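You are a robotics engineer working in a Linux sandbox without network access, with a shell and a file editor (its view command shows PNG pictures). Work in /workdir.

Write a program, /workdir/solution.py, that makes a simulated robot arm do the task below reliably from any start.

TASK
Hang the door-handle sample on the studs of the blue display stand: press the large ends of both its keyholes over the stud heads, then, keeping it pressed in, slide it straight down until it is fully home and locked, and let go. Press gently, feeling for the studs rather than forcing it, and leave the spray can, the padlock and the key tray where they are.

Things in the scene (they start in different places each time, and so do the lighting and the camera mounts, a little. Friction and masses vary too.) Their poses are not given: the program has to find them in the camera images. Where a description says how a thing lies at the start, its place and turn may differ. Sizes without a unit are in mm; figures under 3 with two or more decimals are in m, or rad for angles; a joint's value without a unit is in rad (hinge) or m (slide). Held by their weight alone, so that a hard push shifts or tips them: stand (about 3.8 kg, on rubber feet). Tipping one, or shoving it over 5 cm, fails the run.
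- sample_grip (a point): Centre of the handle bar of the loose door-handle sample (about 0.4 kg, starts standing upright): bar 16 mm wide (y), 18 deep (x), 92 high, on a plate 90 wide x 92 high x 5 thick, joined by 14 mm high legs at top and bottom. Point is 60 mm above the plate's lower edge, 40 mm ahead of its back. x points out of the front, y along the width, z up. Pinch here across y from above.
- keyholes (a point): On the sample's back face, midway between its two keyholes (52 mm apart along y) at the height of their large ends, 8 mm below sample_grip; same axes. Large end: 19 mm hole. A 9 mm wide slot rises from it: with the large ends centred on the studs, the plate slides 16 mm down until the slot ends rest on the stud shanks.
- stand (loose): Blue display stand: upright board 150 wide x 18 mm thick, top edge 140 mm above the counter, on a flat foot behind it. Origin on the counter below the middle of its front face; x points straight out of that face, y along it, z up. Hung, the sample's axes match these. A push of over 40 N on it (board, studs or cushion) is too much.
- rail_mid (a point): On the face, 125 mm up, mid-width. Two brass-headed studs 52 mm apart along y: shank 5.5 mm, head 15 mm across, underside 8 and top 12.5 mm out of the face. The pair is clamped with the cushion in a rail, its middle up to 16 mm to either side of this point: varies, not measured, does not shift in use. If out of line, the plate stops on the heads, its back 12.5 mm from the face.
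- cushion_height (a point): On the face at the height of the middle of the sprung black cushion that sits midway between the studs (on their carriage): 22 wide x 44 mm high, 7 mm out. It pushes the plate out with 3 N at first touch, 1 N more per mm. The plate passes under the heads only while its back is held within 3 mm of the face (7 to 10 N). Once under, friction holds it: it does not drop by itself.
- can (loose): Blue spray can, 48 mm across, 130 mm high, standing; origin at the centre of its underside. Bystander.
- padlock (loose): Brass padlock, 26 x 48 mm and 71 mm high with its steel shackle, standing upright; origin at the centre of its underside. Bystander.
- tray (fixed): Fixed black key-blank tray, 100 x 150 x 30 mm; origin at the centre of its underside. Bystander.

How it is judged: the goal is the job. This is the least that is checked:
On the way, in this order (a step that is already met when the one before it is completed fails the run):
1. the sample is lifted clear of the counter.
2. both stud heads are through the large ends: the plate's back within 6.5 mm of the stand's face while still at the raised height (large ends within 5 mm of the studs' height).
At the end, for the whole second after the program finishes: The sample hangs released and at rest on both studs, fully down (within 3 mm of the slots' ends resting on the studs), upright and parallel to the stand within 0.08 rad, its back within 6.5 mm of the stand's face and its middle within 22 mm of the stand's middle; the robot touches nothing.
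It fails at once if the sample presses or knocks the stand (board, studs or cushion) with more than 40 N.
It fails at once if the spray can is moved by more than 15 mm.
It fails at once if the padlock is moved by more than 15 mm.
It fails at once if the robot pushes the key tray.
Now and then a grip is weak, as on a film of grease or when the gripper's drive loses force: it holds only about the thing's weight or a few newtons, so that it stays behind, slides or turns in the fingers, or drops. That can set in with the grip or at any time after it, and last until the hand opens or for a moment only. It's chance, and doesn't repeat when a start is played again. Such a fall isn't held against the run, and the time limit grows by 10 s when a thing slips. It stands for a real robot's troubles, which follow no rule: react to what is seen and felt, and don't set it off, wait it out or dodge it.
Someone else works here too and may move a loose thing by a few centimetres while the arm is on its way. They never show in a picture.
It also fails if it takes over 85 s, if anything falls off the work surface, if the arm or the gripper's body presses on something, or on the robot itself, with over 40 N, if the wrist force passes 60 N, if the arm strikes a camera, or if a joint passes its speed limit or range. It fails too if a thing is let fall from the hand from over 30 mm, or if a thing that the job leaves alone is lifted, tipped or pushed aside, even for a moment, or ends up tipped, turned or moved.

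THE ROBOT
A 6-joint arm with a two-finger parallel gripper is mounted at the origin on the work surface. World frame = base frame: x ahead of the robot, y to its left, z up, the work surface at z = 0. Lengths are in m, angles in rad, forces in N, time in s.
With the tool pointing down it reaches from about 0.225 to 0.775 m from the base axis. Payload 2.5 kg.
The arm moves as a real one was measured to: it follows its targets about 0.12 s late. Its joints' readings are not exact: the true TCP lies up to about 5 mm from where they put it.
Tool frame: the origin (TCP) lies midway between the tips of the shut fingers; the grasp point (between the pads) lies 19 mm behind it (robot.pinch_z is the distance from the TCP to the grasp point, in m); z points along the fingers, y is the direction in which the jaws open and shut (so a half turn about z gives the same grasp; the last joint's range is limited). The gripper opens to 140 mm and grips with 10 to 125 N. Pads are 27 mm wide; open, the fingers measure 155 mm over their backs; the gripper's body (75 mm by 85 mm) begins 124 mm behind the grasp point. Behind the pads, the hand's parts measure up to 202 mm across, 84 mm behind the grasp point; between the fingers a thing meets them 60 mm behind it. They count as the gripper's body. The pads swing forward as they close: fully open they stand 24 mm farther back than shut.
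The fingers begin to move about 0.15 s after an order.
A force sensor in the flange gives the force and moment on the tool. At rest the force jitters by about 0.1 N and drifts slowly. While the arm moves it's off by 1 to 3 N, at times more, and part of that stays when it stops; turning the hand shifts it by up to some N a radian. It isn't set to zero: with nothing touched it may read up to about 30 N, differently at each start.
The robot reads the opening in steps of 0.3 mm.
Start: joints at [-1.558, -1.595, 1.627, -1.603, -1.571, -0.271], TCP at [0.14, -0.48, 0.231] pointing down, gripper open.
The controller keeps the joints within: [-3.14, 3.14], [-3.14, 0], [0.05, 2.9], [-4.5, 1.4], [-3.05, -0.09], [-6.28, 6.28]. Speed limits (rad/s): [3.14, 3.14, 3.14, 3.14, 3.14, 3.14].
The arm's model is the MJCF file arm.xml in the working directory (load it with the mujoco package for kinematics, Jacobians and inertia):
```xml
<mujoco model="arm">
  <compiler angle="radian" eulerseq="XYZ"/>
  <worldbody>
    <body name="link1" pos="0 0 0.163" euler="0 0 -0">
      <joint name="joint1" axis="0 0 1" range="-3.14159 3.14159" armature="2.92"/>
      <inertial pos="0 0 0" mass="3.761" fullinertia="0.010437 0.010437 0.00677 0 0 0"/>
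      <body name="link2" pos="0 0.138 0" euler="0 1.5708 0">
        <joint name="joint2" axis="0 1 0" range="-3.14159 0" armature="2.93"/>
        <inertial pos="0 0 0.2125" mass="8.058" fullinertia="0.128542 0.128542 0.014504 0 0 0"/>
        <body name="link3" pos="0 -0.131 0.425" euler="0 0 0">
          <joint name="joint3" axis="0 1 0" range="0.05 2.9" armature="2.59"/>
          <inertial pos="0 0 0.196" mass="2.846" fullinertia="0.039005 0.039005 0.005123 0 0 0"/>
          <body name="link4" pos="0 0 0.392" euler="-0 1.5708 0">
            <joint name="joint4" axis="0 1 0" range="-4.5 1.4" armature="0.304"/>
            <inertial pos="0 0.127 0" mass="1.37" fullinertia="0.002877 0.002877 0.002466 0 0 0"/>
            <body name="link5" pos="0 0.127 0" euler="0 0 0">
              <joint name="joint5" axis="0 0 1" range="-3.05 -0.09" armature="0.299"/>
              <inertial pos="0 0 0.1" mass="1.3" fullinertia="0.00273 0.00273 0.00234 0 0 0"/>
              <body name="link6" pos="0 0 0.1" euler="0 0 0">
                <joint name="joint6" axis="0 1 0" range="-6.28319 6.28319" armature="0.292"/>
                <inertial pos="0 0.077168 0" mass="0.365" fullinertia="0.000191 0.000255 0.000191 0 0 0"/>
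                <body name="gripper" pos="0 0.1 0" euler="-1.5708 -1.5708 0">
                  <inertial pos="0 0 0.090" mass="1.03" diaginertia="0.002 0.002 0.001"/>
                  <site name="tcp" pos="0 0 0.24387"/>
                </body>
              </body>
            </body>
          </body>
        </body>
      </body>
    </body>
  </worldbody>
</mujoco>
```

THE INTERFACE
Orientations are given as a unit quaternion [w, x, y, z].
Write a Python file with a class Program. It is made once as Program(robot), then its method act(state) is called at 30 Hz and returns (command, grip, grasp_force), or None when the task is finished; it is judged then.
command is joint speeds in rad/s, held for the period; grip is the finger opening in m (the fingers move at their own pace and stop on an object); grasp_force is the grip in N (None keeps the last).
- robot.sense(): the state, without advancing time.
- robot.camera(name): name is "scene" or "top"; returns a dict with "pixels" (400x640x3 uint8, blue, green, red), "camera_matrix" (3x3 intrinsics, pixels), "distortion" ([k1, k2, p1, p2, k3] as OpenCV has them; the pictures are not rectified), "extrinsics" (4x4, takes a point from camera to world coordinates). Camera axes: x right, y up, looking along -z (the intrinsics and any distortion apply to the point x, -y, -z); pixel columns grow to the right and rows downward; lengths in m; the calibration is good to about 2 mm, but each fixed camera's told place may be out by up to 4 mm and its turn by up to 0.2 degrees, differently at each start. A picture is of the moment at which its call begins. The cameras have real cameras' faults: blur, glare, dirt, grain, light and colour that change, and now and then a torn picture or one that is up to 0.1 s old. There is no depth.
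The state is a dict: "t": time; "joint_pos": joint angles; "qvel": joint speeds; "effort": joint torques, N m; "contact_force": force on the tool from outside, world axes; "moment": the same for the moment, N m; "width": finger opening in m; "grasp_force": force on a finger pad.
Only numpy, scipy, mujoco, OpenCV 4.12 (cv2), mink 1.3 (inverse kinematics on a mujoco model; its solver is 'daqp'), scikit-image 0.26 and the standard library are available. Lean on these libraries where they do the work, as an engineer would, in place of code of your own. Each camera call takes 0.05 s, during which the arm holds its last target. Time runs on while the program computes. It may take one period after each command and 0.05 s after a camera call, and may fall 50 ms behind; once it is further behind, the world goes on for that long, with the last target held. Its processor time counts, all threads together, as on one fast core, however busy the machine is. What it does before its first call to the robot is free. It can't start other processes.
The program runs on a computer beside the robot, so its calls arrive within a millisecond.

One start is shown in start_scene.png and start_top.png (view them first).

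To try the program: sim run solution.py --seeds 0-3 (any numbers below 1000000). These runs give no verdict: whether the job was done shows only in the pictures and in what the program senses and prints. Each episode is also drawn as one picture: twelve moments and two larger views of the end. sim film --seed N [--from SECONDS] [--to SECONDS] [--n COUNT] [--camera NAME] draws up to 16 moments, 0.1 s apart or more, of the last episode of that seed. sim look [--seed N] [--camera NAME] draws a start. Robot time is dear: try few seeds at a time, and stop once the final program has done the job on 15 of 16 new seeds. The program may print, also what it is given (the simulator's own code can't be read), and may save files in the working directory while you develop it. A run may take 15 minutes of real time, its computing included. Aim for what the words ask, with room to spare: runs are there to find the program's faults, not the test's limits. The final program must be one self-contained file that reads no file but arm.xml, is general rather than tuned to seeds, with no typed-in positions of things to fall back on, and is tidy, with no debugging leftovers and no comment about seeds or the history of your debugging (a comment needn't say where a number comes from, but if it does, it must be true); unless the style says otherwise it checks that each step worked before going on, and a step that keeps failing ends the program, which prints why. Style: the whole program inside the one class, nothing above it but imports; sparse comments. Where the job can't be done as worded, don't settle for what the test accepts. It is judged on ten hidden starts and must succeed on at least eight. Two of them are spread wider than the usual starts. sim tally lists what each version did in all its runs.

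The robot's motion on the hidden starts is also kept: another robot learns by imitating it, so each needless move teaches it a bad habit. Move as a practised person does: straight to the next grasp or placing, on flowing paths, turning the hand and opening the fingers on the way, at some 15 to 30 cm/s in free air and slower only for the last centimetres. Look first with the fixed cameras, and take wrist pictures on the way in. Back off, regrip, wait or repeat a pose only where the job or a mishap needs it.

View /workdir/start_scene.png

View /workdir/start_top.png

```bash
cd /workdir; ls -la; cat arm.xml | head -5; sim --help; sim run --help; sim look --help; sim film --help; nproc
```

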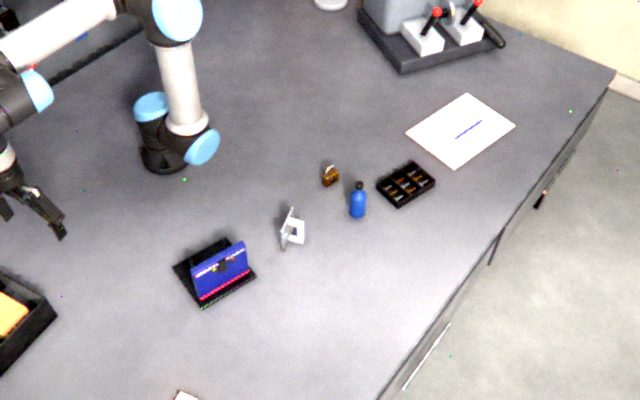

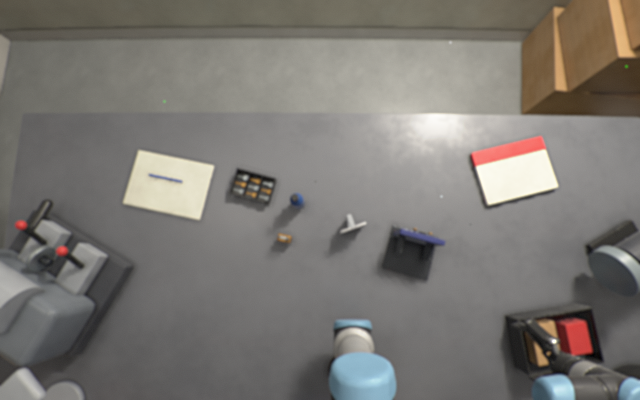

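```text
total 688
drwxr-xr-x  3 agent agent   4096 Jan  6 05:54 .
drwxr-xr-x 23 root  root    4096 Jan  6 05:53 ..
-rw-r--r--  1 agent agent   1910 Jan  1  1970 arm.xml
drwxr-xr-x  2 agent agent   4096 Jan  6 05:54 pics
-rw-r--r--  1 agent agent 391026 Jan  1  1970 start_scene.png
-rw-r--r--  1 agent agent 292229 Jan  1  1970 start_top.png
<mujoco model="arm">
  <compiler angle="radian" eulerseq="XYZ"/>
  <worldbody>
    <body name="link1" pos="0 0 0.163" euler="0 0 -0">
      <joint name="joint1" axis="0 0 1" range="-3.14159 3.14159" armature="2.92"/>
usage: sim [-h] {run,look,film,tally} ...

positional arguments:
  {run,look,film,tally}

options:
  -h, --help            show this help message and exit
usage: sim run [-h] [--seeds SEEDS] [--film] program

positional arguments:
  program

options:
  -h, --help     show this help message and exit
  --seeds SEEDS
  --film
usage: sim look [-h] [--seed SEED] [--camera CAMERA]

options:
  -h, --help       show this help message and exit
  --seed SEED
  --camera CAMERA
usage: sim film [-h] [--seed SEED] [--from START] [--to STOP] [--n N]
                [--camera CAMERA]

options:
  -h, --help       show this help message and exit
  --seed SEED
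  --from START
  --to STOP
  --n N
  --camera CAMERA
4
```

```bash
cd /workdir; mkdir -p data; cat > grab.py <<'E'
import numpy as np, pickle, time, os, glob
class Program:
    def __init__(s, robot):
        s.r=robot
        d={'scene':[], 'top':[], 'st':robot.sense()}
        for i in range(5):
            for c in ('scene','top'):
                d[c].append(robot.camera(c))
        n=len(glob.glob('/workdir/data/g*.pkl'))
        import hashlib
        pickle.dump(d,open('/workdir/data/g_%s.pkl'%hashlib.md5(d['top'][0]['extrinsics'].tobytes()).hexdigest()[:6],'wb'))
        print(hashlib.md5(d['top'][0]['extrinsics'].tobytes()).hexdigest()[:6])
        print(d['st'], [a for a in dir(robot) if not a.startswith('_')], robot.pinch_z)
        for c in ('scene','top'): print({k:v for k,v in d[c][0].items() if k!='pixels'})
    def act(s,state): return None
E
time sim run grab.py --seeds 0-1; ls pics data; sim look --seed 2; sim tally
```

```text
seed 0: ran (1.87 s, 0.07 s of it while the program computed)
  peaks (forces smoothed over 0.04 s; joint_speed as a share of its limit): {'wrist_N': 0.03, 'joint_speed': 0.0}
  printed:
    eb0e5d
    {'t': 0.0, 'joint_pos': array([-1.558308, -1.5945  ,  1.6272  , -1.6035  , -1.5708  , -0.271308]), 'qvel': array([ 0.0004606 , -0.00069852, -0.0025609 , -0.00010321, -0.00231975,
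           -0.00010601]), 'effort': array([ 4.83103538e-03, -2.26195180e+01, -2.36969710e+01, -2.63479822e+00,
           -2.75251296e-03,  2.76936602e-03]), 'contact_force': array([  5.9708356 ,  10.96271331, -18.32980467]), 'moment': array([ 0.36966158, -0.02822702,  0.10470044]), 'grasp_force': 0.0, 'width': 0.139968} ['MotionError', 'camera', 'pinch_z', 'sense'] 0.0188
    {'camera_matrix': array([[610. ,   0. , 319.6],
           [  0. , 610. , 211.1],
           [  0. ,   0. ,   1. ]]), 'distortion': array([0.0198, 0.    , 0.    , 0.    , 0.    ]), 'extrinsics': array([[ 7.91101347e-01, -4.84517175e-01,  3.73365459e-01,
             1.16567254e+00],
           [ 6.11684446e-01,  6.25741242e-01, -4.84035161e-01,
            -7.34667105e-01],
           [ 8.93182575e-04,  6.11302712e-01,  7.91396359e-01,
             1.40411088e+00],
           [ 0.00000000e+00,  0.00000000e+00,  0.00000000e+00,
             1.00000000e+00]])}
    {'camera_matrix': array([[334.        ,   0.        , 330.64285714],
           [  0.        , 334.        , 208.07142857],
           [  0.        ,   0.        ,   1.        ]]), 'distortion': array([-0.0295,  0.    ,  0.    ,  0.    ,  0.    ]), 'extrinsics': array([[-0.00589396,  0.9879103 , -0.15491448,  0.38246242],
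           [-0.99998067, -0.00551632,  0.00286751,  0.05459317],
           [ 0.00197829,  0.15492838,  0.98792372,  1.22564803],
           [ 0.        ,  0.        ,  0.        ,  1.        ]])}
seed 1: ran (1.87 s, 0.07 s of it while the program computed)
  peaks (forces smoothed over 0.04 s; joint_speed as a share of its limit): {'wrist_N': 0.03, 'joint_speed': 0.0}
  printed:
    4d0e7c
    {'t': 0.0, 'joint_pos': array([-1.558296, -1.5945  ,  1.6272  , -1.6035  , -1.5708  , -0.271296]), 'qvel': array([-0.00082671,  0.00020895, -0.00228633,  0.00059408,  0.00126244,
            0.00151828]), 'effort': array([ 6.31488707e-03, -2.26284909e+01, -2.36935844e+01, -2.63378203e+00,
            4.80886500e-03,  6.40439683e-03]), 'contact_force': array([  1.49073618, -10.81700241,  -4.73646112]), 'moment': array([ 0.03351137, -0.00087864,  0.03003655]), 'grasp_force': 0.0, 'width': 0.139968} ['MotionError', 'camera', 'pinch_z', 'sense'] 0.0188
    {'camera_matrix': array([[610. ,   0. , 319.6],
           [  0. , 610. , 211.1],
           [  0. ,   0. ,   1. ]]), 'distortion': array([0.0198, 0.    , 0.    , 0.    , 0.    ]), 'extrinsics': array([[ 0.79761333, -0.47068385,  0.37718655,  1.16800919],
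           [ 0.60315271,  0.61778971, -0.50452223, -0.75892154],
           [ 0.00444849,  0.62991475,  0.77665155,  1.36921029],
           [ 0.        ,  0.        ,  0.        ,  1.        ]])}
    {'camera_matrix': array([[334.        ,   0.        , 330.64285714],
           [  0.        , 334.        , 208.07142857],
           [  0.        ,   0.        ,   1.        ]]), 'distortion': array([-0.0295,  0.    ,  0.    ,  0.    ,  0.    ]), 'extrinsics': array([[-0.02033684,  0.98651665, -0.16239249,  0.36654107],
           [-0.99979195, -0.02032233,  0.00175066,  0.06409207],
           [-0.00157313,  0.16239431,  0.98672469,  1.24894776],
           [ 0.        ,  0.        ,  0.        ,  1.        ]])}
2 run
data:
g_4d0e7c.pkl
g_eb0e5d.pkl

pics:
picture: /workdir/pics/look_1.png
version 1, grab.py: 2 runs, on seeds 0-1; peak wrist force 0 N, highest fall 0 mm, largest shift of a thing to be left alone 0 mm
The program as it stands hasn't run.

real	0m16.218s
user	0m0.038s
sys	0m0.011s
```

```bash
cd /workdir; sed -i '/print(d\[/d;/for c in (.scene.,.top.): print/d' grab.py; sim run grab.py --seeds 2-11 | grep -A2 seed | grep -v peaks; ls data
```

View /workdir/pics/look_1.png

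```text
seed 2: ran (1.8 s)
  printed:
--
seed 3: ran (1.8 s)
  printed:
--
seed 4: ran (1.8 s)
  printed:
--
seed 5: ran (1.8 s)
  printed:
--
seed 6: ran (1.8 s)
  printed:
--
seed 7: ran (1.8 s)
  printed:
--
seed 8: ran (1.92 s, 0.12 s of it while the program computed)
  printed:
--
seed 9: ran (1.8 s)
  printed:
--
seed 10: ran (1.8 s)
  printed:
--
seed 11: ran (1.8 s)
  printed:
g_239c27.pkl
g_2cf63e.pkl
g_4d0e7c.pkl
g_669b52.pkl
g_76acb4.pkl
g_84fdb2.pkl
g_999aa8.pkl
g_bd0b42.pkl
g_ca28d0.pkl
g_e98974.pkl
g_eb0e5d.pkl
g_f4cfd3.pkl
```

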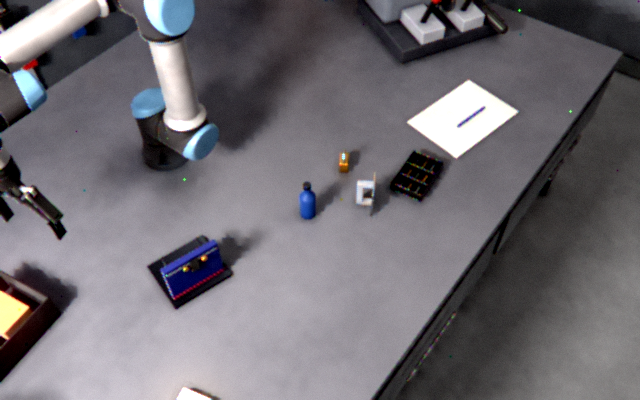

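```bash
cd /workdir; i=0; for f in $(ls -tr data/g_*.pkl); do mv $f data/s$i.pkl; i=$((i+1)); done
cat > mont.py <<'E'
import pickle,cv2,numpy as np
for c,(x0,x1,y0,y1) in (('scene',(120,480,110,350)),('top',(190,550,110,350))):
    ims=[]
    for i in range(12):
        d=pickle.load(open(f'data/s{i}.pkl','rb'))
        im=d[c][0]['pixels'][y0:y1,x0:x1]
        im=cv2.resize(im,None,fx=1.5,fy=1.5,interpolation=cv2.INTER_CUBIC)
        cv2.putText(im,str(i),(5,20),0,.7,(0,255,255),2)
        ims.append(im)
    cv2.imwrite(f'pics/m_{c}.png',np.vstack([np.hstack(ims[k:k+3]) for k in range(0,12,3)]))
E
python3 mont.py
```

View /workdir/pics/m_scene.png

View /workdir/pics/m_top.png

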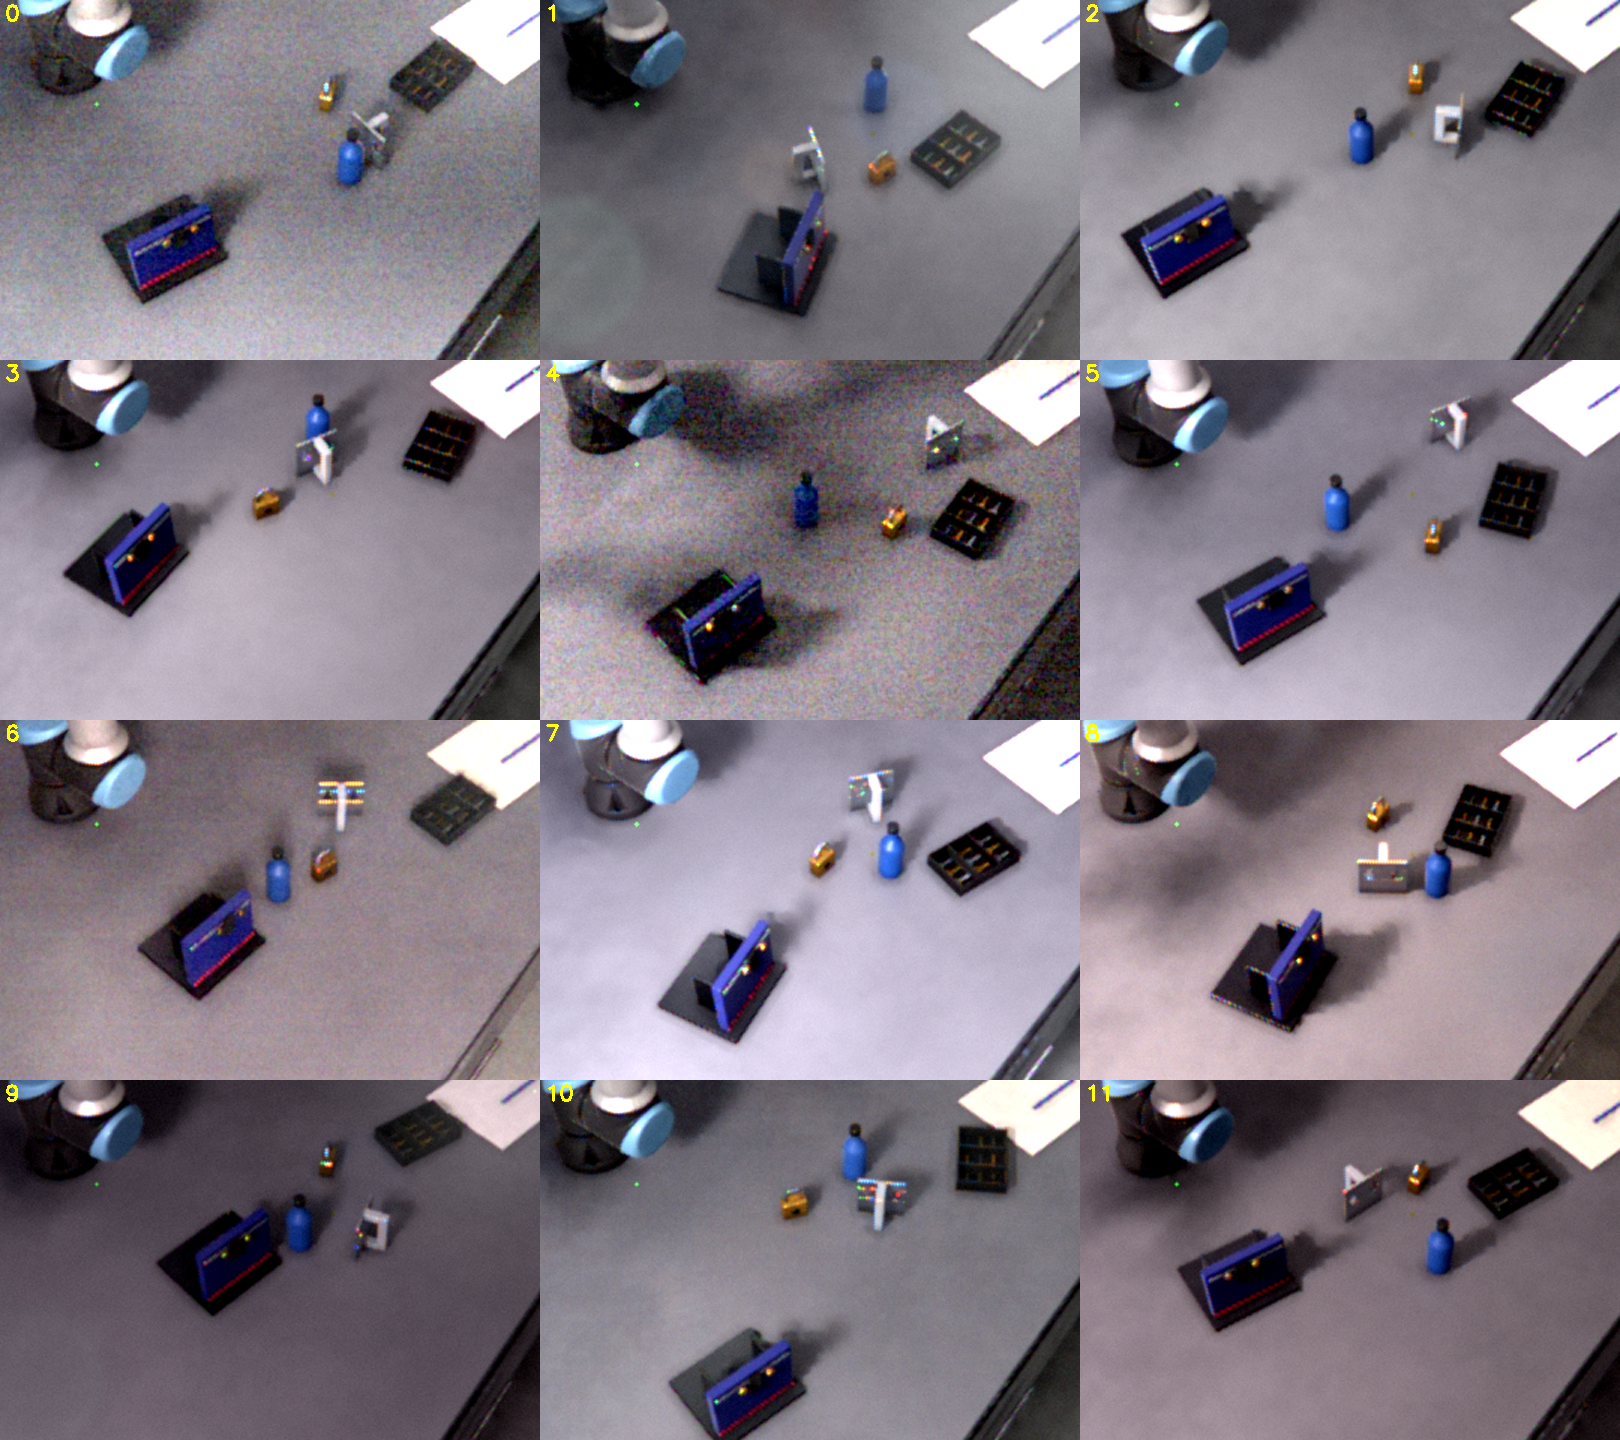

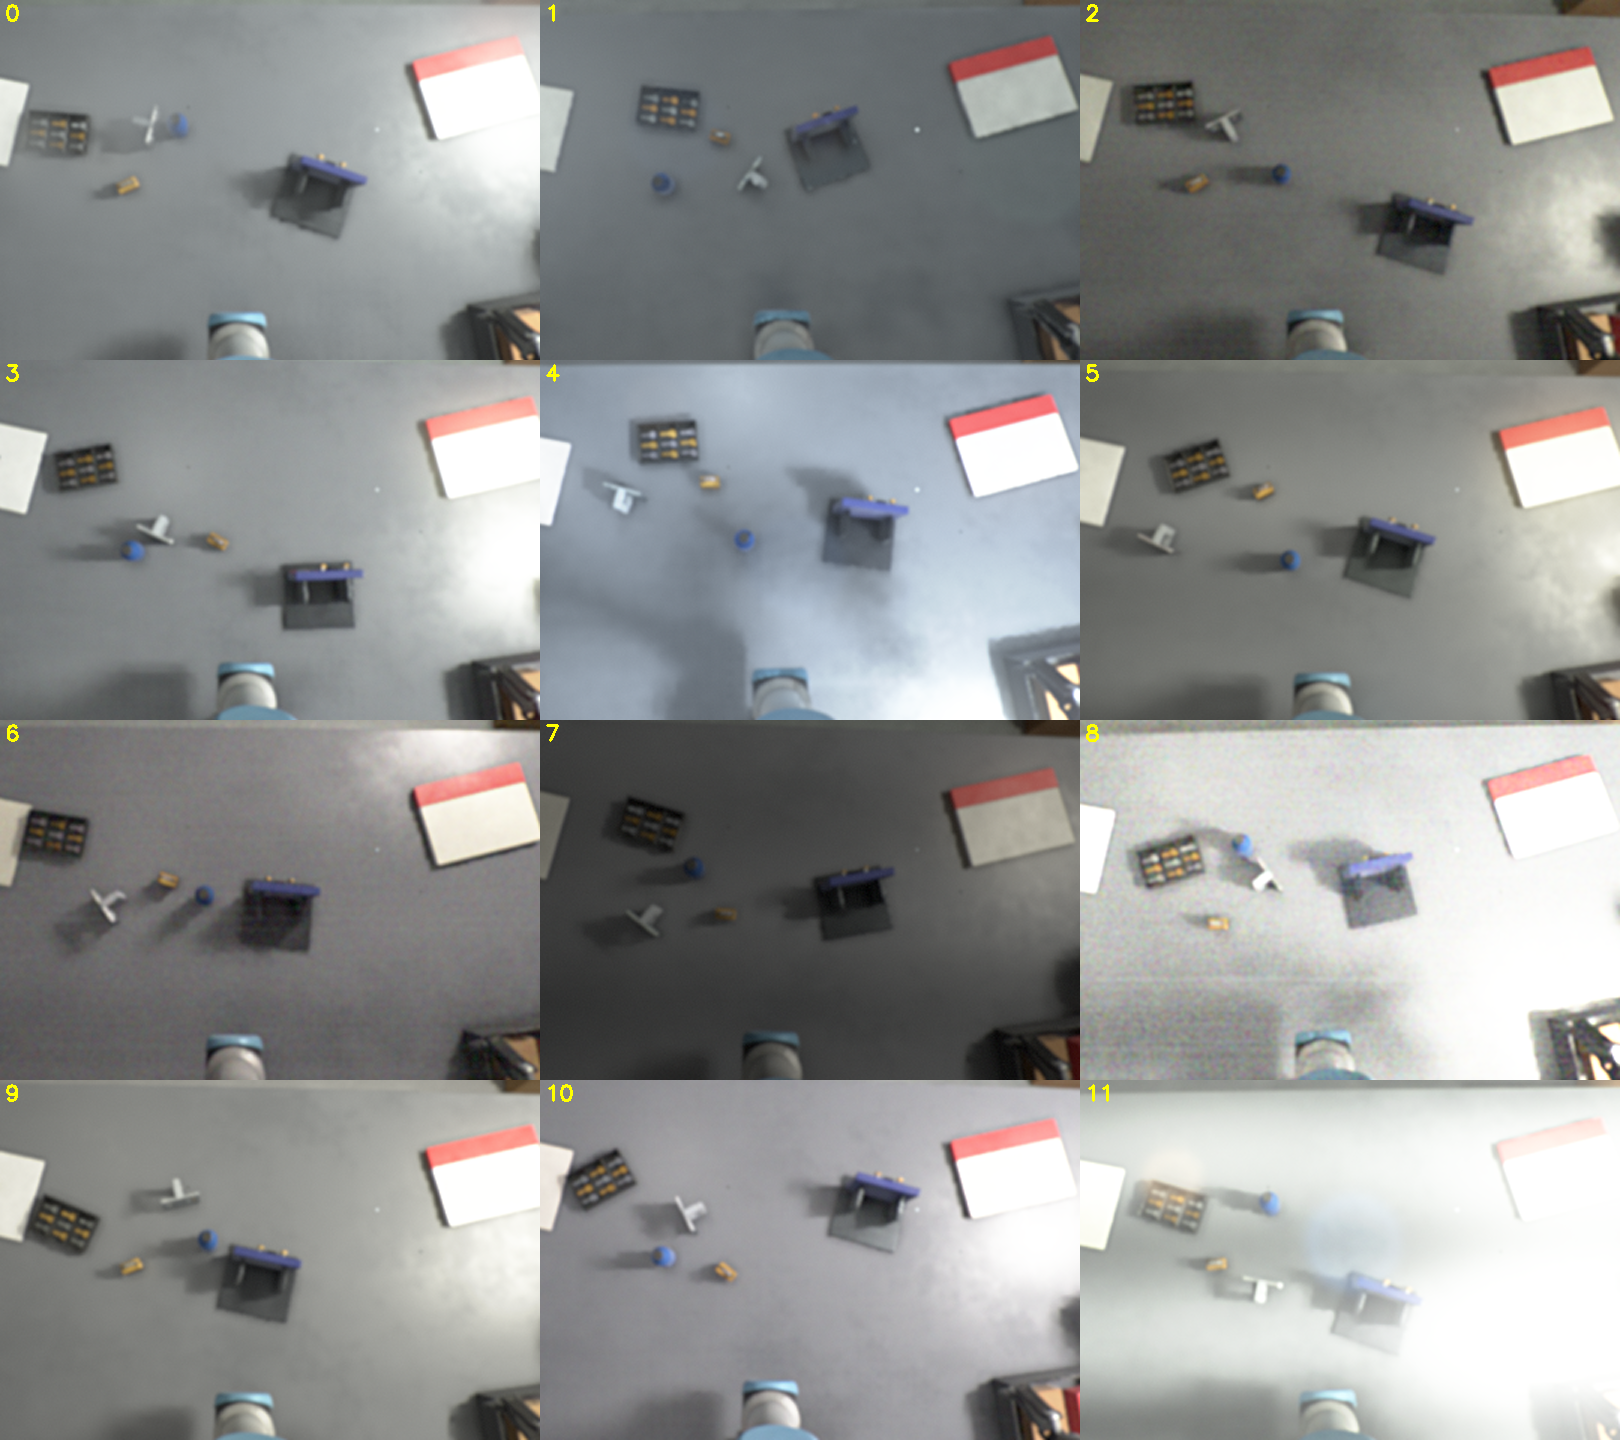

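```bash
cd /workdir; cat > zoom.py <<'E'
import pickle,cv2,numpy as np
S={0:((365,205),(290,193)),1:((300,218),(333,227)),2:((365,192),(287,194)),3:((330,175),(293,223)),5:((365,153),(242,229)),6:((347,165),(262,234)),8:((322,210),(313,214)),9:((368,210),(310,185)),11:((308,185),(312,249)),4:((388,165),(245,200))}
ims=[]
for c,k in (('scene',0),('top',1)):
  for i,p in S.items():
    d=pickle.load(open(f'data/s{i}.pkl','rb'))
    im=np.mean([f['pixels'] for f in d[c]],0).astype(np.uint8)
    x,y=p[k]
    im=cv2.resize(im[y-32:y+32,x-32:x+32],None,fx=5,fy=5,interpolation=cv2.INTER_CUBIC)
    cv2.putText(im,str(i),(5,20),0,.7,(0,255,255),2); ims.append(im)
cv2.imwrite('pics/z1.png',np.vstack([np.hstack(ims[k:k+5]) for k in range(0,20,5)]))
S={0:((232,275),(402,238)),1:((280,280),(380,205)),2:((190,270),(420,262)),3:((207,245),(403,265)),8:((250,275),(388,212)),11:((228,243),(385,260)),7:((243,288),(400,228)),10:((252,312),(412,195))}
ims=[]
for c,k in (('scene',0),('top',1)):
  for i,p in S.items():
    d=pickle.load(open(f'data/s{i}.pkl','rb'))
    im=(255*(np.mean([f['pixels'] for f in d[c]],0)/255)**.7).astype(np.uint8)
    x,y=p[k]
    im=cv2.resize(im[y-50:y+50,x-50:x+50],None,fx=4,fy=4,interpolation=cv2.INTER_CUBIC)
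    cv2.putText(im,str(i),(5,20),0,.7,(0,255,255),2); ims.append(im)
cv2.imwrite('pics/z2.png',np.vstack([np.hstack(ims[k:k+4]) for k in range(0,16,4)]))
E
python3 zoom.py
```

View /workdir/pics/z1.png

View /workdir/pics/z2.png

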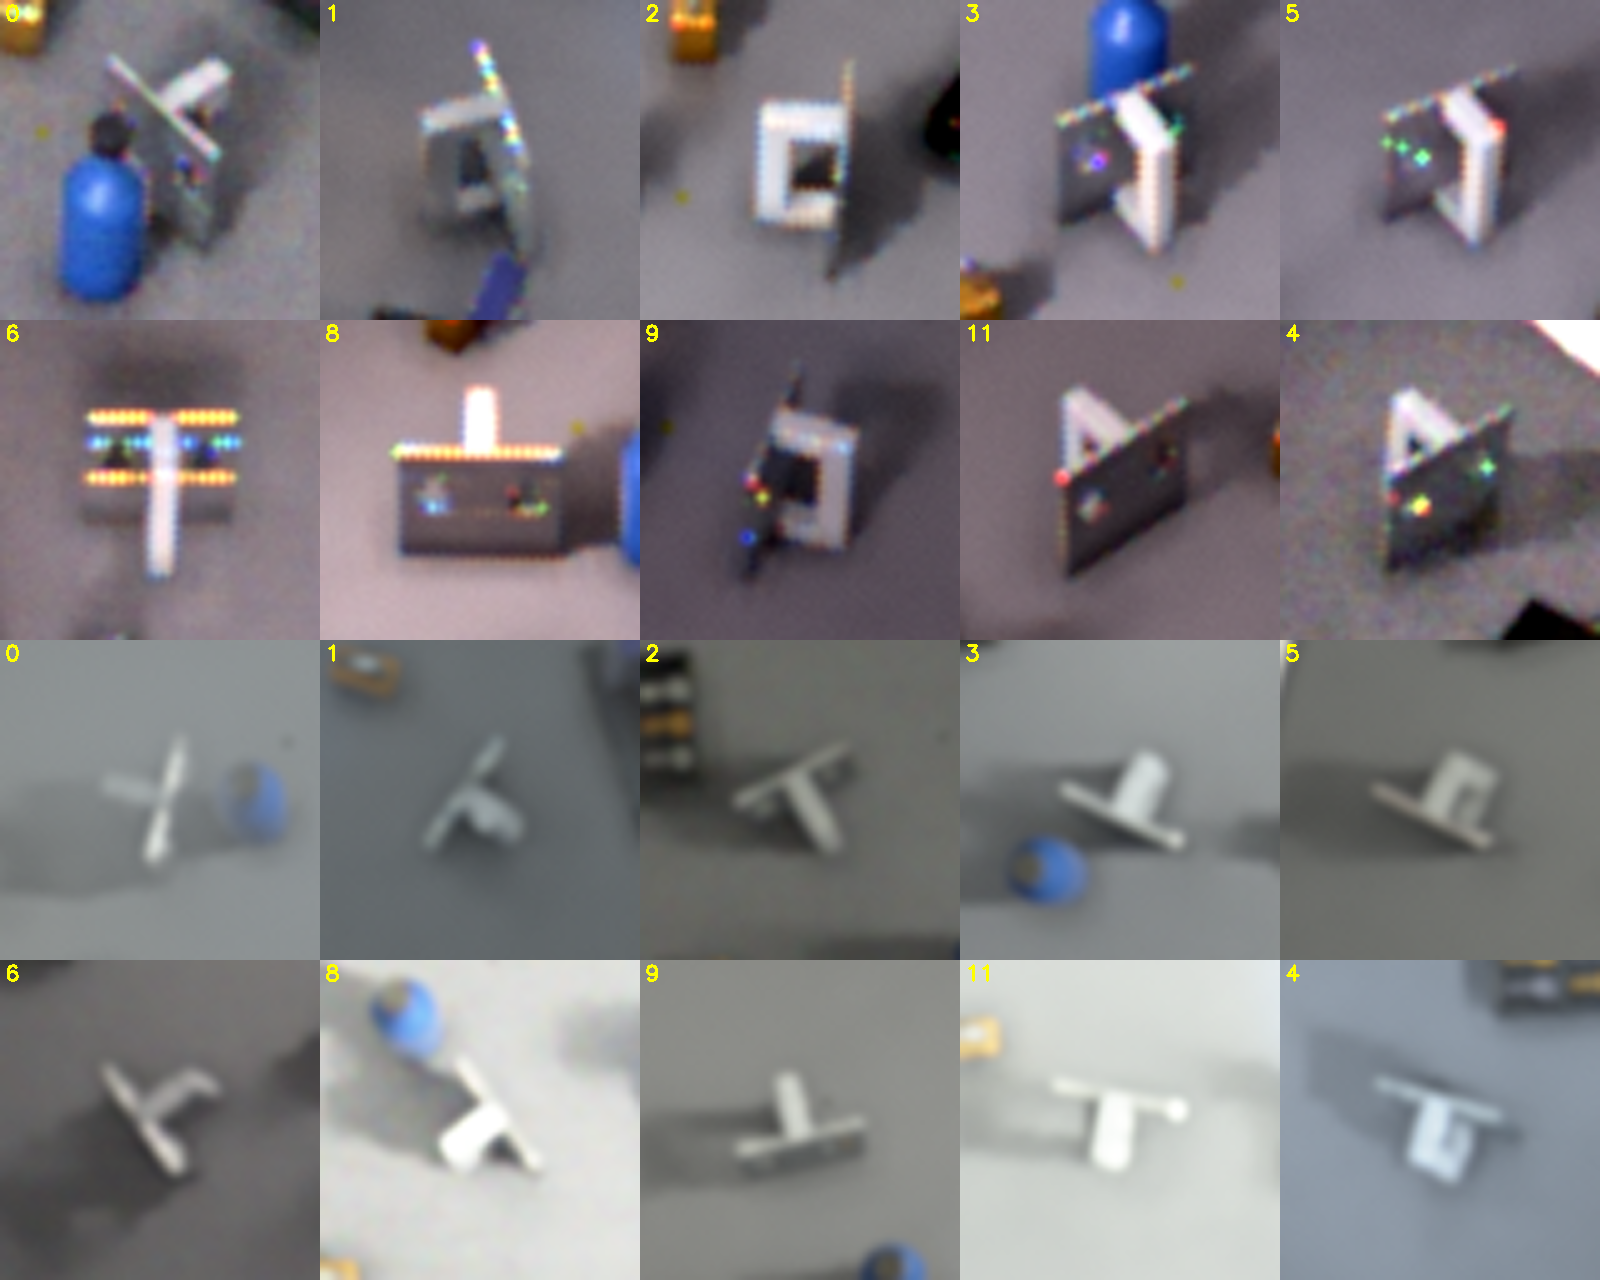

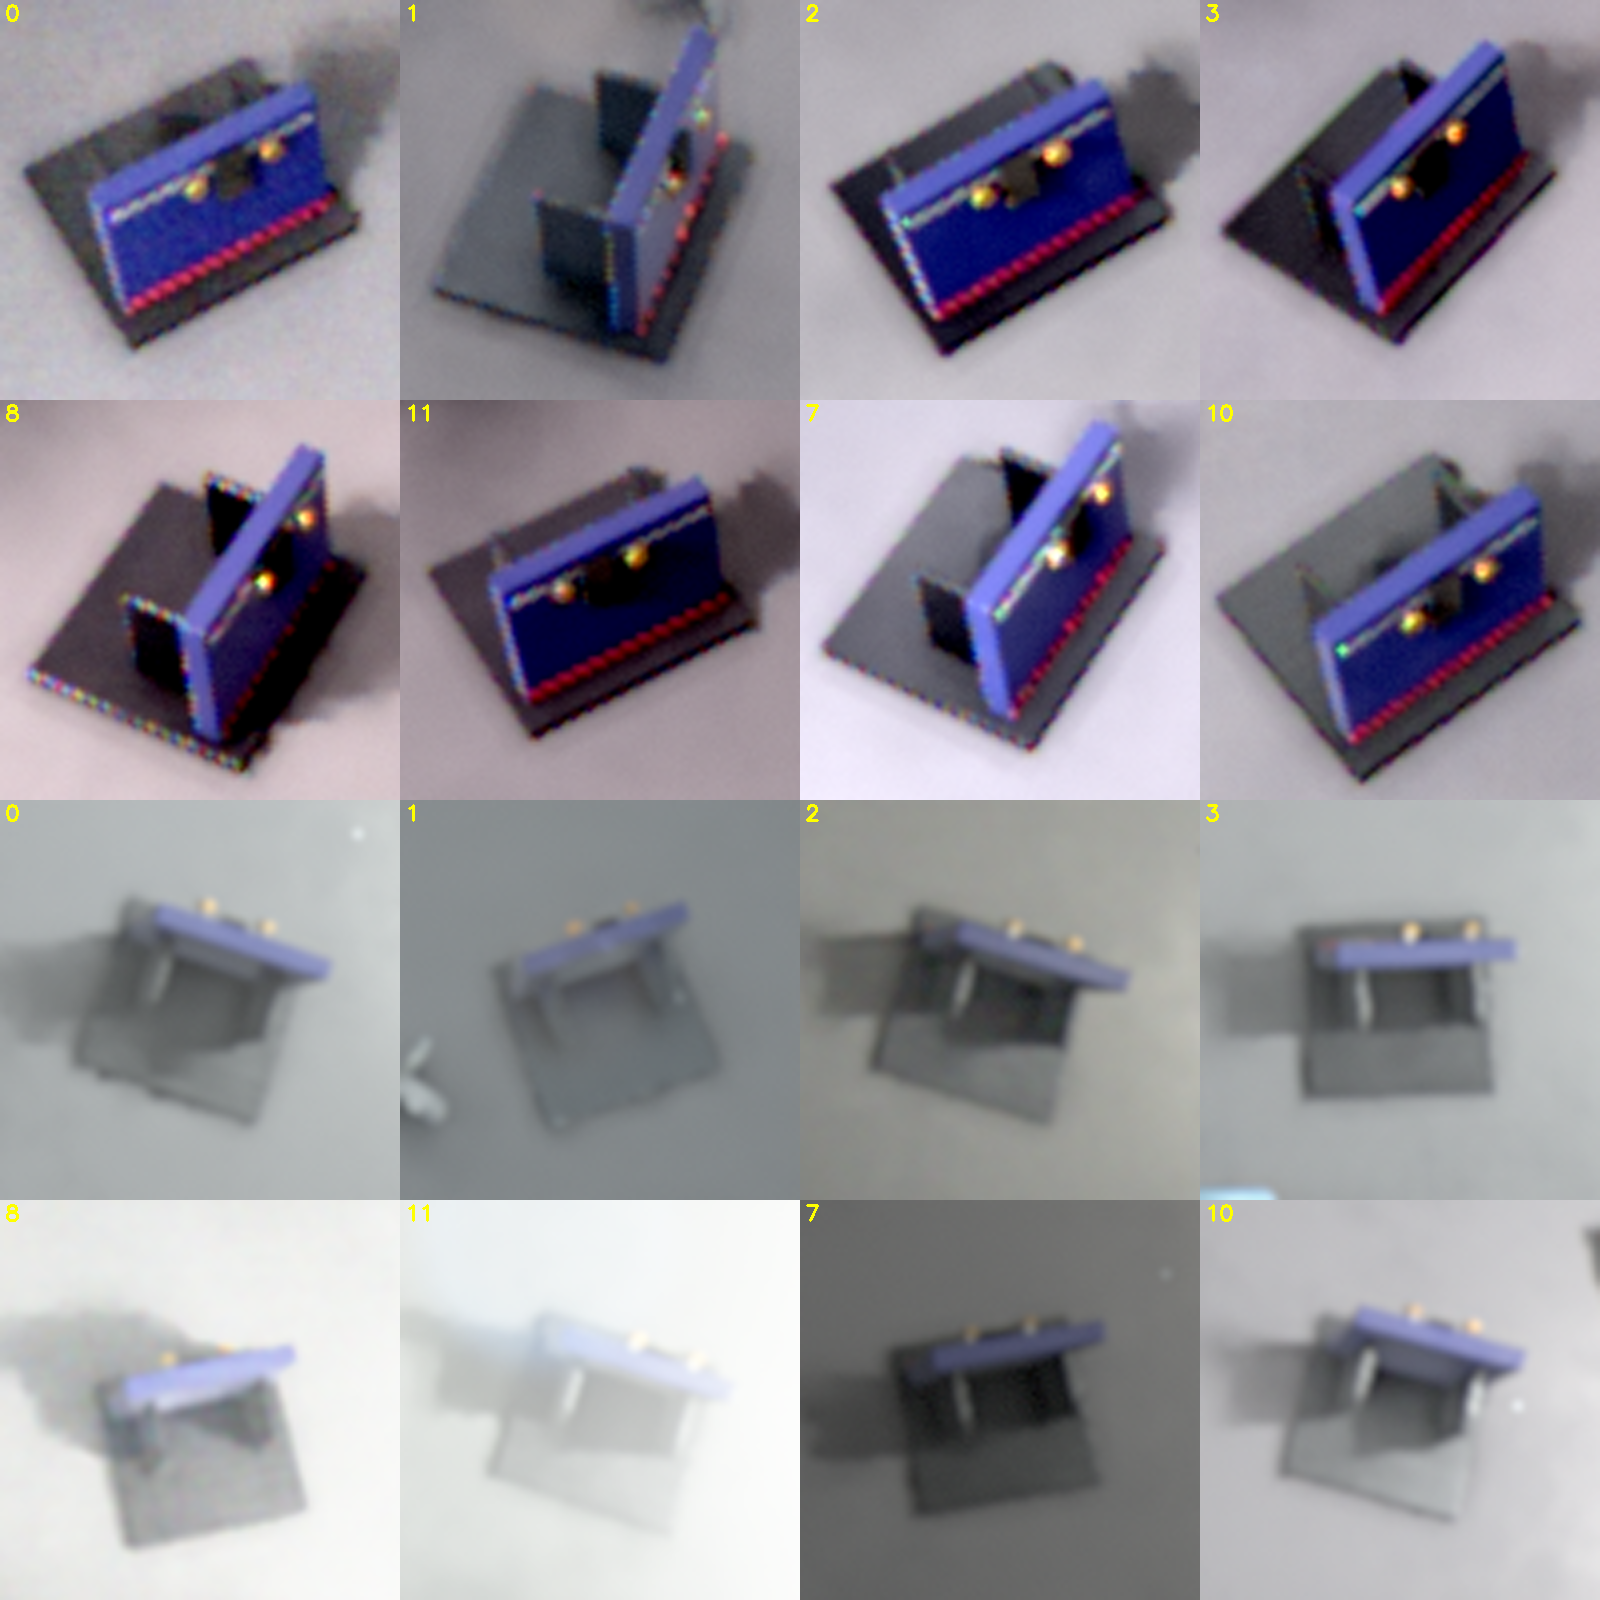

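```bash
cd /workdir; cat > vis.py <<'E'
import pickle,cv2,numpy as np,time
from scipy.spatial.transform import Rotation as Rot
cv2.setNumThreads(1)
def load(i,n=3):
    d=pickle.load(open(f'data/s{i}.pkl','rb'))
    out=[]
    for c in ('scene','top'):
        f=d[c][0]; out.append(dict(img=np.mean([g['pixels'] for g in d[c][:n]],0).astype(np.float32),K=f['camera_matrix'],k=f['distortion'],T=f['extrinsics'],sig=.8 if c=='scene' else 1.1,name=c))
    return out
def project(v,P):
    c=(P-v['T'][:3,3])@v['T'][:3,:3]
    n=np.stack([c[...,0],-c[...,1]],-1)/-c[...,2:]
    r=(n*n).sum(-1,keepdims=True)
    return n*(1+v['k'][0]*r)*v['K'][[0,1],[0,1]]+v['K'][:2,2]
def pose(x,y,z,a):
    T=np.eye(4);T[:3,3]=x,y,z;c,s=np.cos(a),np.sin(a);T[:2,:2]=[[c,-s],[s,c]];return T
CORN=np.array([[i>>2&1,i>>1&1,i&1] for i in range(8)])
FACE=[[[0,1,3,2],[4,5,7,6]],[[0,1,5,4],[2,3,7,6]],[[0,2,6,4],[1,3,7,5]]]
def faces(v,T,boxes):
    B=np.array([b[:6] for b in boxes],float).reshape(-1,3,2)/1000
    eye=(v['T'][:3,3]-T[:3,3])@T[:3,:3]
    uv=project(v,(B[:,None,:,0]+CORN*(B[:,None,:,1]-B[:,None,:,0]))@T[:3,:3].T+T[:3,3])
    key=B.mean(2)@(np.sign(eye)*[100,1,.1])+np.array([b[7] if len(b)>7 else 0 for b in boxes])*100
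    return [(uv[i][FACE[a][int(eye[a]>B[i,a,1])]],boxes[i][6][a]) for i in np.argsort(key) for a in range(3) if not B[i,a,0]<=eye[a]<=B[i,a,1]]
def cover(polys,roi,n,sig,S=4):
    x,y,w,h=roi
    lab=np.zeros((h*S,w*S),np.uint8)
    for p,c in polys: cv2.fillConvexPoly(lab,np.round((((p-(x,y))+.5)*S-.5)*16).astype(np.int32),int(c),8,4)
    idx=(np.arange(h*S)//S*w*n)[:,None]+np.arange(w*S)//S*n
    C=np.bincount((idx+lab).ravel(),minlength=h*w*n).reshape(h,w,n).astype(np.float32)/S/S
    return cv2.GaussianBlur(C,(0,0),sig)
SAMPLE=[(0,5,-45,45,0,92,(1,2,3)),(5,31,-8,8,0,14,(4,5,6)),(5,31,-8,8,78,92,(4,5,7)),(31,49,-8,8,0,92,(8,5,7))]
G=dict(fb=-130,ff=25,fw=80,fh=12,rb=-75,ry=50,rh=90,rt=3,r0=20,r1=32,rw=70,c=118,sh=6,sx0=7,sx1=12,rail=66,rz=4,rx=1,redw=72)
def stand(s,g=G):
    b=[(g['fb'],g['ff'],-g['fw'],g['fw'],0,g['fh'],(1,2,3),-1),(-18,0,-75,75,g['fh'],140,(4,5,6)),
      (0,.5,-g['redw'],g['redw'],g['r0'],g['r1'],(9,9,9)),(0,g['rx'],-g['rail'],g['rail'],125-g['rz'],125+g['rz'],(10,10,10)),
      (1,7,s-11,s+11,g['c']-22,g['c']+22,(11,11,12))]
    for k in(-1,1):
        b+=[(g['rb'],-18,k*g['ry']-g['rt'],k*g['ry']+g['rt'],g['fh'],g['rh'],(7,7,8))]
        h=g['sh']
        b+=[(g['sx0'],g['sx1'],s+k*26-h,s+k*26+h,125-h,125+h,(13,13,13))]
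    return b
def fit(v,model,p,steps,n,it=6,hp=4.,pad=4,show=None,prior=None):
    p=np.array(p,float);steps=np.array(steps,float)
    P=np.vstack([f[0] for f in model(v,p)])
    x,y=np.floor(P.min(0)-pad-4).astype(int);w,h=np.ceil(P.max(0)+pad+4).astype(int)-(x,y)
    roi=x,y,w,h
    img=cv2.getRectSubPix(v['img'][...,0].copy(),(w,h),(x+(w-1)/2,y+(h-1)/2)) if 0 else v['img'][y:y+h,x:x+w]
    high=lambda a:(a-cv2.GaussianBlur(a,(0,0),hp)).reshape(h*w,-1)
    Y=high(cv2.GaussianBlur(img,(0,0),.6))
    ren=lambda q:cover(model(v,q),roi,n,v['sig'])
    W=None
    for k in range(it):
        C=ren(p)
        m=cv2.dilate((C[...,0]<.7).astype(np.uint8),np.ones((2*pad-1,2*pad-1),np.uint8)).ravel()>0
        A=high(C)[m,1:];y_=Y[m];wt=np.ones(len(A),np.float32)
        for _ in range(2):
            Aw=A*wt[:,None];H=Aw.T@A+.02*np.eye(n-1)
            col=np.linalg.solve(H,Aw.T@y_);r=y_-A@col;e=(r*r).sum(1)
            wt=1/(1+e/(6*np.median(e)+1))
        Aw=A*wt[:,None];H=Aw.T@A+.02*np.eye(n-1)
        J=[]
        for j in range(len(p)):
            d=np.zeros(len(p));d[j]=steps[j]
            D=high(((ren(p+d)-ren(p-d))[...,1:]@col.astype(np.float32)))[m]/2
            J.append((D-A@np.linalg.solve(H,Aw.T@D)).ravel())
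        J=np.array(J);Jw=J*np.repeat(wt,3)
        s2=(wt*e).sum()/wt.sum()/3
        I=Jw@J.T/s2;g=Jw@r.ravel()/s2
        dp=np.clip(np.linalg.solve(I+np.eye(len(p))*1.,g)*1.2,-3,3)
        p+=dp*steps
    sc=1-e.sum()/(y_*y_).sum()
    if show is not None:
        z=cv2.resize(np.clip(255*(img/255)**.7,0,255).astype(np.uint8),None,fx=6,fy=6,interpolation=cv2.INTER_CUBIC)
        for q,c in model(v,p): cv2.polylines(z,[np.round(((q-(x,y)+.5)*6-.5)*16).astype(np.int32)],True,(0,255,0),1,cv2.LINE_AA,4)
        show.append(z)
    return p,sc,np.sqrt(np.diag(np.linalg.inv(I+1e-6*np.eye(len(p)))))*steps,(I,g)
RES=.003;X0,Y0=.15,-.5
GX,GY=np.meshgrid(np.arange(X0,.82,RES),np.arange(Y0,.55,RES),indexing='ij')
def rect(v,img,z):
    return cv2.remap(img,project(v,np.stack([GX,GY,GX*0+z],-1)).astype(np.float32),None,cv2.INTER_LINEAR,borderMode=cv2.BORDER_REPLICATE)
def templ(rects,a,R):
    u=(np.arange((2*R+1)*3)-(3*R+1))*RES*1000/3;x,y=np.meshgrid(u,u,indexing='ij')
    lx,ly=x*np.cos(a)+y*np.sin(a),-x*np.sin(a)+y*np.cos(a)
    t=sum(((lx>r[0])&(lx<r[1])&(ly>r[2])&(ly<r[3]))*1. for r in rects)
    t=cv2.resize(t.astype(np.float32),(2*R+1,2*R+1),interpolation=cv2.INTER_AREA)
    t=cv2.GaussianBlur(t,(0,0),1)-cv2.GaussianBlur(t,(0,0),3)
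    return t/np.linalg.norm(t)
ANG=np.arange(36)*np.pi/18
TS=[templ([(-1,6,-45,45),(6,49,-8,8)],a,21) for a in ANG]
TB=[templ([(-18,0,-75,75)],a,30) for a in ANG]
def peaks(S,n):
    best=S.max(0);arg=S.argmax(0);out=[]
    for _ in range(n):
        i,j=np.unravel_index(best.argmax(),best.shape)
        out.append((GX[i,j],GY[i,j],ANG[arg[i,j]],best[i,j]));best[max(i-6,0):i+7,max(j-6,0):j+7]=-9
    return out
def find_sample(V):
    F=0
    for v in V:
        g=v['img'].min(2);g=cv2.GaussianBlur(g,(0,0),.7)
        g=g-cv2.medianBlur(g.astype(np.uint8),15)
        r=rect(v,g,.092);r=r-cv2.GaussianBlur(r,(0,0),3)
        F=F+r/np.sqrt(cv2.GaussianBlur(r*r,(0,0),10)+4)
    return peaks(np.array([cv2.filter2D(F,-1,t) for t in TS]),4)
def find_stand(V):
    F=0
    for v in V:
        b=cv2.GaussianBlur(v['img'],(0,0),1);g=b[...,0]-np.maximum(b[...,1],b[...,2])
        r=rect(v,g,.14);r=r-cv2.GaussianBlur(r,(0,0),4)
        F=F+r/np.sqrt(cv2.GaussianBlur(r*r,(0,0),15)+9)
    return peaks(np.array([cv2.filter2D(F,-1,t) for t in TB]),3)
def sheet(ims,name,cols,sz=320):
    o=[]
    for z in ims:
        k=sz/max(z.shape[:2]);z=cv2.resize(z,None,fx=k,fy=k,interpolation=cv2.INTER_AREA);c=np.zeros((sz,sz,3),np.uint8);z=z[:sz,:sz];c[:z.shape[0],:z.shape[1]]=z;o.append(c)
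    while len(o)%cols:o.append(o[0]*0)
    cv2.imwrite(name,np.vstack([np.hstack(o[k:k+cols]) for k in range(0,len(o),cols)]))
if __name__=='__main__':
    np.set_printoptions(precision=4,suppress=True,linewidth=170)
    sh=[]
    for i in range(12):
        V=load(i);t=time.time();c=find_sample(V);t1=time.time();b=find_stand(V)
        print(i,np.round([q[3] for q in c],1),np.round(b,2).tolist(),round(t1-t,3))
        for v in V:
            t=time.time()
            p,sc,sd,_=fit(v,lambda v,p:faces(v,pose(p[0],p[1],0,p[2]),SAMPLE),c[0][:3],(.0015,.0015,.04),9,show=sh)
            print('   ',p,round(sc,2),sd,round(time.time()-t,3))
    sheet(sh,'pics/f.png',6,266)
E
OMP_NUM_THREADS=1 python3 vis.py
```

View /workdir/pics/f.png

```text
0 [40.1 22.2 20.4 20.3] [[0.51, -0.22, 5.93, 61.49], [0.49, -0.22, 2.79, 52.81], [0.5, -0.2, 2.79, 51.64]] 1.289
    [0.6085 0.1909 1.3369] 0.57 [0.0001 0.0001 0.0031] 0.056
    [0.6159 0.1861 1.3307] 0.79 [0.0001 0.0001 0.0019] 0.035
1 [34.8 20.6 20.4 19. ] [[0.62, -0.11, 0.35, 66.41], [0.6, -0.11, 3.49, 64.19], [0.61, -0.13, 3.49, 58.36]] 2.051
    [0.5048 0.0612 4.0973] 0.71 [0.0001 0.0001 0.002 ] 0.044
    [0.4998 0.0694 4.0747] 0.83 [0.0001 0.0001 0.0025] 0.037
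2 [38.  29.3 21.2 20.3] [[0.42, -0.28, 5.93, 62.3], [0.4, -0.28, 2.79, 57.39], [0.41, -0.26, 2.79, 50.47]] 1.072
    [0.625  0.2202 3.6863] 0.81 [0.0001 0.0001 0.0015] 0.042
    [0.6306 0.2154 3.692 ] 0.81 [0.0001 0.0001 0.0029] 0.036
3 [47.8 29.5 25.2 24.4] [[0.4, -0.18, 0.0, 68.11], [0.38, -0.18, 3.14, 61.52], [0.4, -0.16, 0.0, 54.04]] 1.726
    [0.4759 0.2105 5.8688] 0.79 [0.0001 0.0001 0.0023] 0.042
    [0.4739 0.21   5.8789] 0.84 [0.0001 0.0001 0.002 ] 0.036
4 [38.2 25.7 21.8 21.6] [[0.55, -0.23, 6.11, 72.82], [0.54, -0.21, 2.97, 59.7], [0.53, -0.23, 2.97, 58.99]] 1.069
    [0.5997 0.3504 2.8448] 0.58 [0.0001 0.0001 0.0027] 0.047
    [0.6006 0.3551 2.8613] 0.91 [0.0001 0.0001 0.0017] 0.038
5 [32.3 27.8 25.6 23.7] [[0.51, -0.18, 5.93, 69.37], [0.49, -0.18, 2.79, 62.83], [0.5, -0.16, 2.79, 58.79]] 1.069
    [0.4676 0.3921 5.8949] 0.79 [0.0001 0.0001 0.0023] 0.042
    [0.4751 0.3914 5.8768] 0.85 [0.0001 0.0001 0.0024] 0.036
6 [44.1 26.9 22.4 22.3] [[0.51, -0.12, 3.14, 56.19], [0.53, -0.11, 6.11, 48.95], [0.51, -0.09, 3.14, 46.69]] 1.037
    [0.4767 0.3056 5.3656] 0.56 [0.0001 0.0001 0.0021] 0.04
    [0.4734 0.3028 5.3704] 0.86 [0.0001 0.0001 0.0019] 0.035
7 [37.9 25.3 21.6 18.8] [[0.53, -0.21, 3.32, 59.18], [0.56, -0.21, 0.17, 52.05], [0.55, -0.18, 0.17, 47.34]] 1.011
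    [0.4303 0.2895 5.6022] 0.75 [0.0001 0.0001 0.0026] 0.039
    [0.4215 0.2916 5.6718] 0.89 [0.0001 0.0001 0.0016] 0.035
8 [30.  25.1 22.3 21.6] [[0.56, -0.15, 3.32, 70.56], [0.58, -0.15, 0.17, 64.58], [0.57, -0.12, 0.17, 58.42]] 1.013
    [0.5493 0.1107 2.2083] 0.69 [0.0001 0.0001 0.0017] 0.041
    [0.5549 0.1077 2.211 ] 0.61 [0.0002 0.0002 0.0044] 0.034
9 [37.6 33.8 21.7 20.4] [[0.5, -0.05, 6.11, 69.53], [0.47, -0.05, 2.97, 59.45], [0.48, -0.03, 2.97, 58.43]] 1.035
    [0.6222 0.1568 0.26  ] 0.66 [0.0001 0.0001 0.0046] 0.039
    [0.6243 0.1503 0.2902] 0.88 [0.0001 0.0001 0.0017] 0.031
10 [43.4 24.7 22.3 22.2] [[0.64, -0.26, 2.97, 56.96], [0.66, -0.25, 6.11, 49.88], [0.65, -0.28, 6.11, 45.03]] 1.058
    [0.573  0.2152 5.2194] 0.68 [0.0001 0.0001 0.0023] 0.04
    [0.5674 0.2102 5.2141] 0.84 [0.0001 0.0001 0.0022] 0.034
11 [43.7 28.2 20.4 20.2] [[0.41, -0.15, 5.93, 68.22], [0.4, -0.13, 2.79, 60.02], [0.39, -0.15, 2.79, 59.15]] 1.069
    [0.4357 0.1391 2.9392] 0.8 [0.     0.0001 0.0018] 0.042
    [0.4345 0.1417 2.9395] 0.84 [0.0001 0.0001 0.0029] 0.032
```

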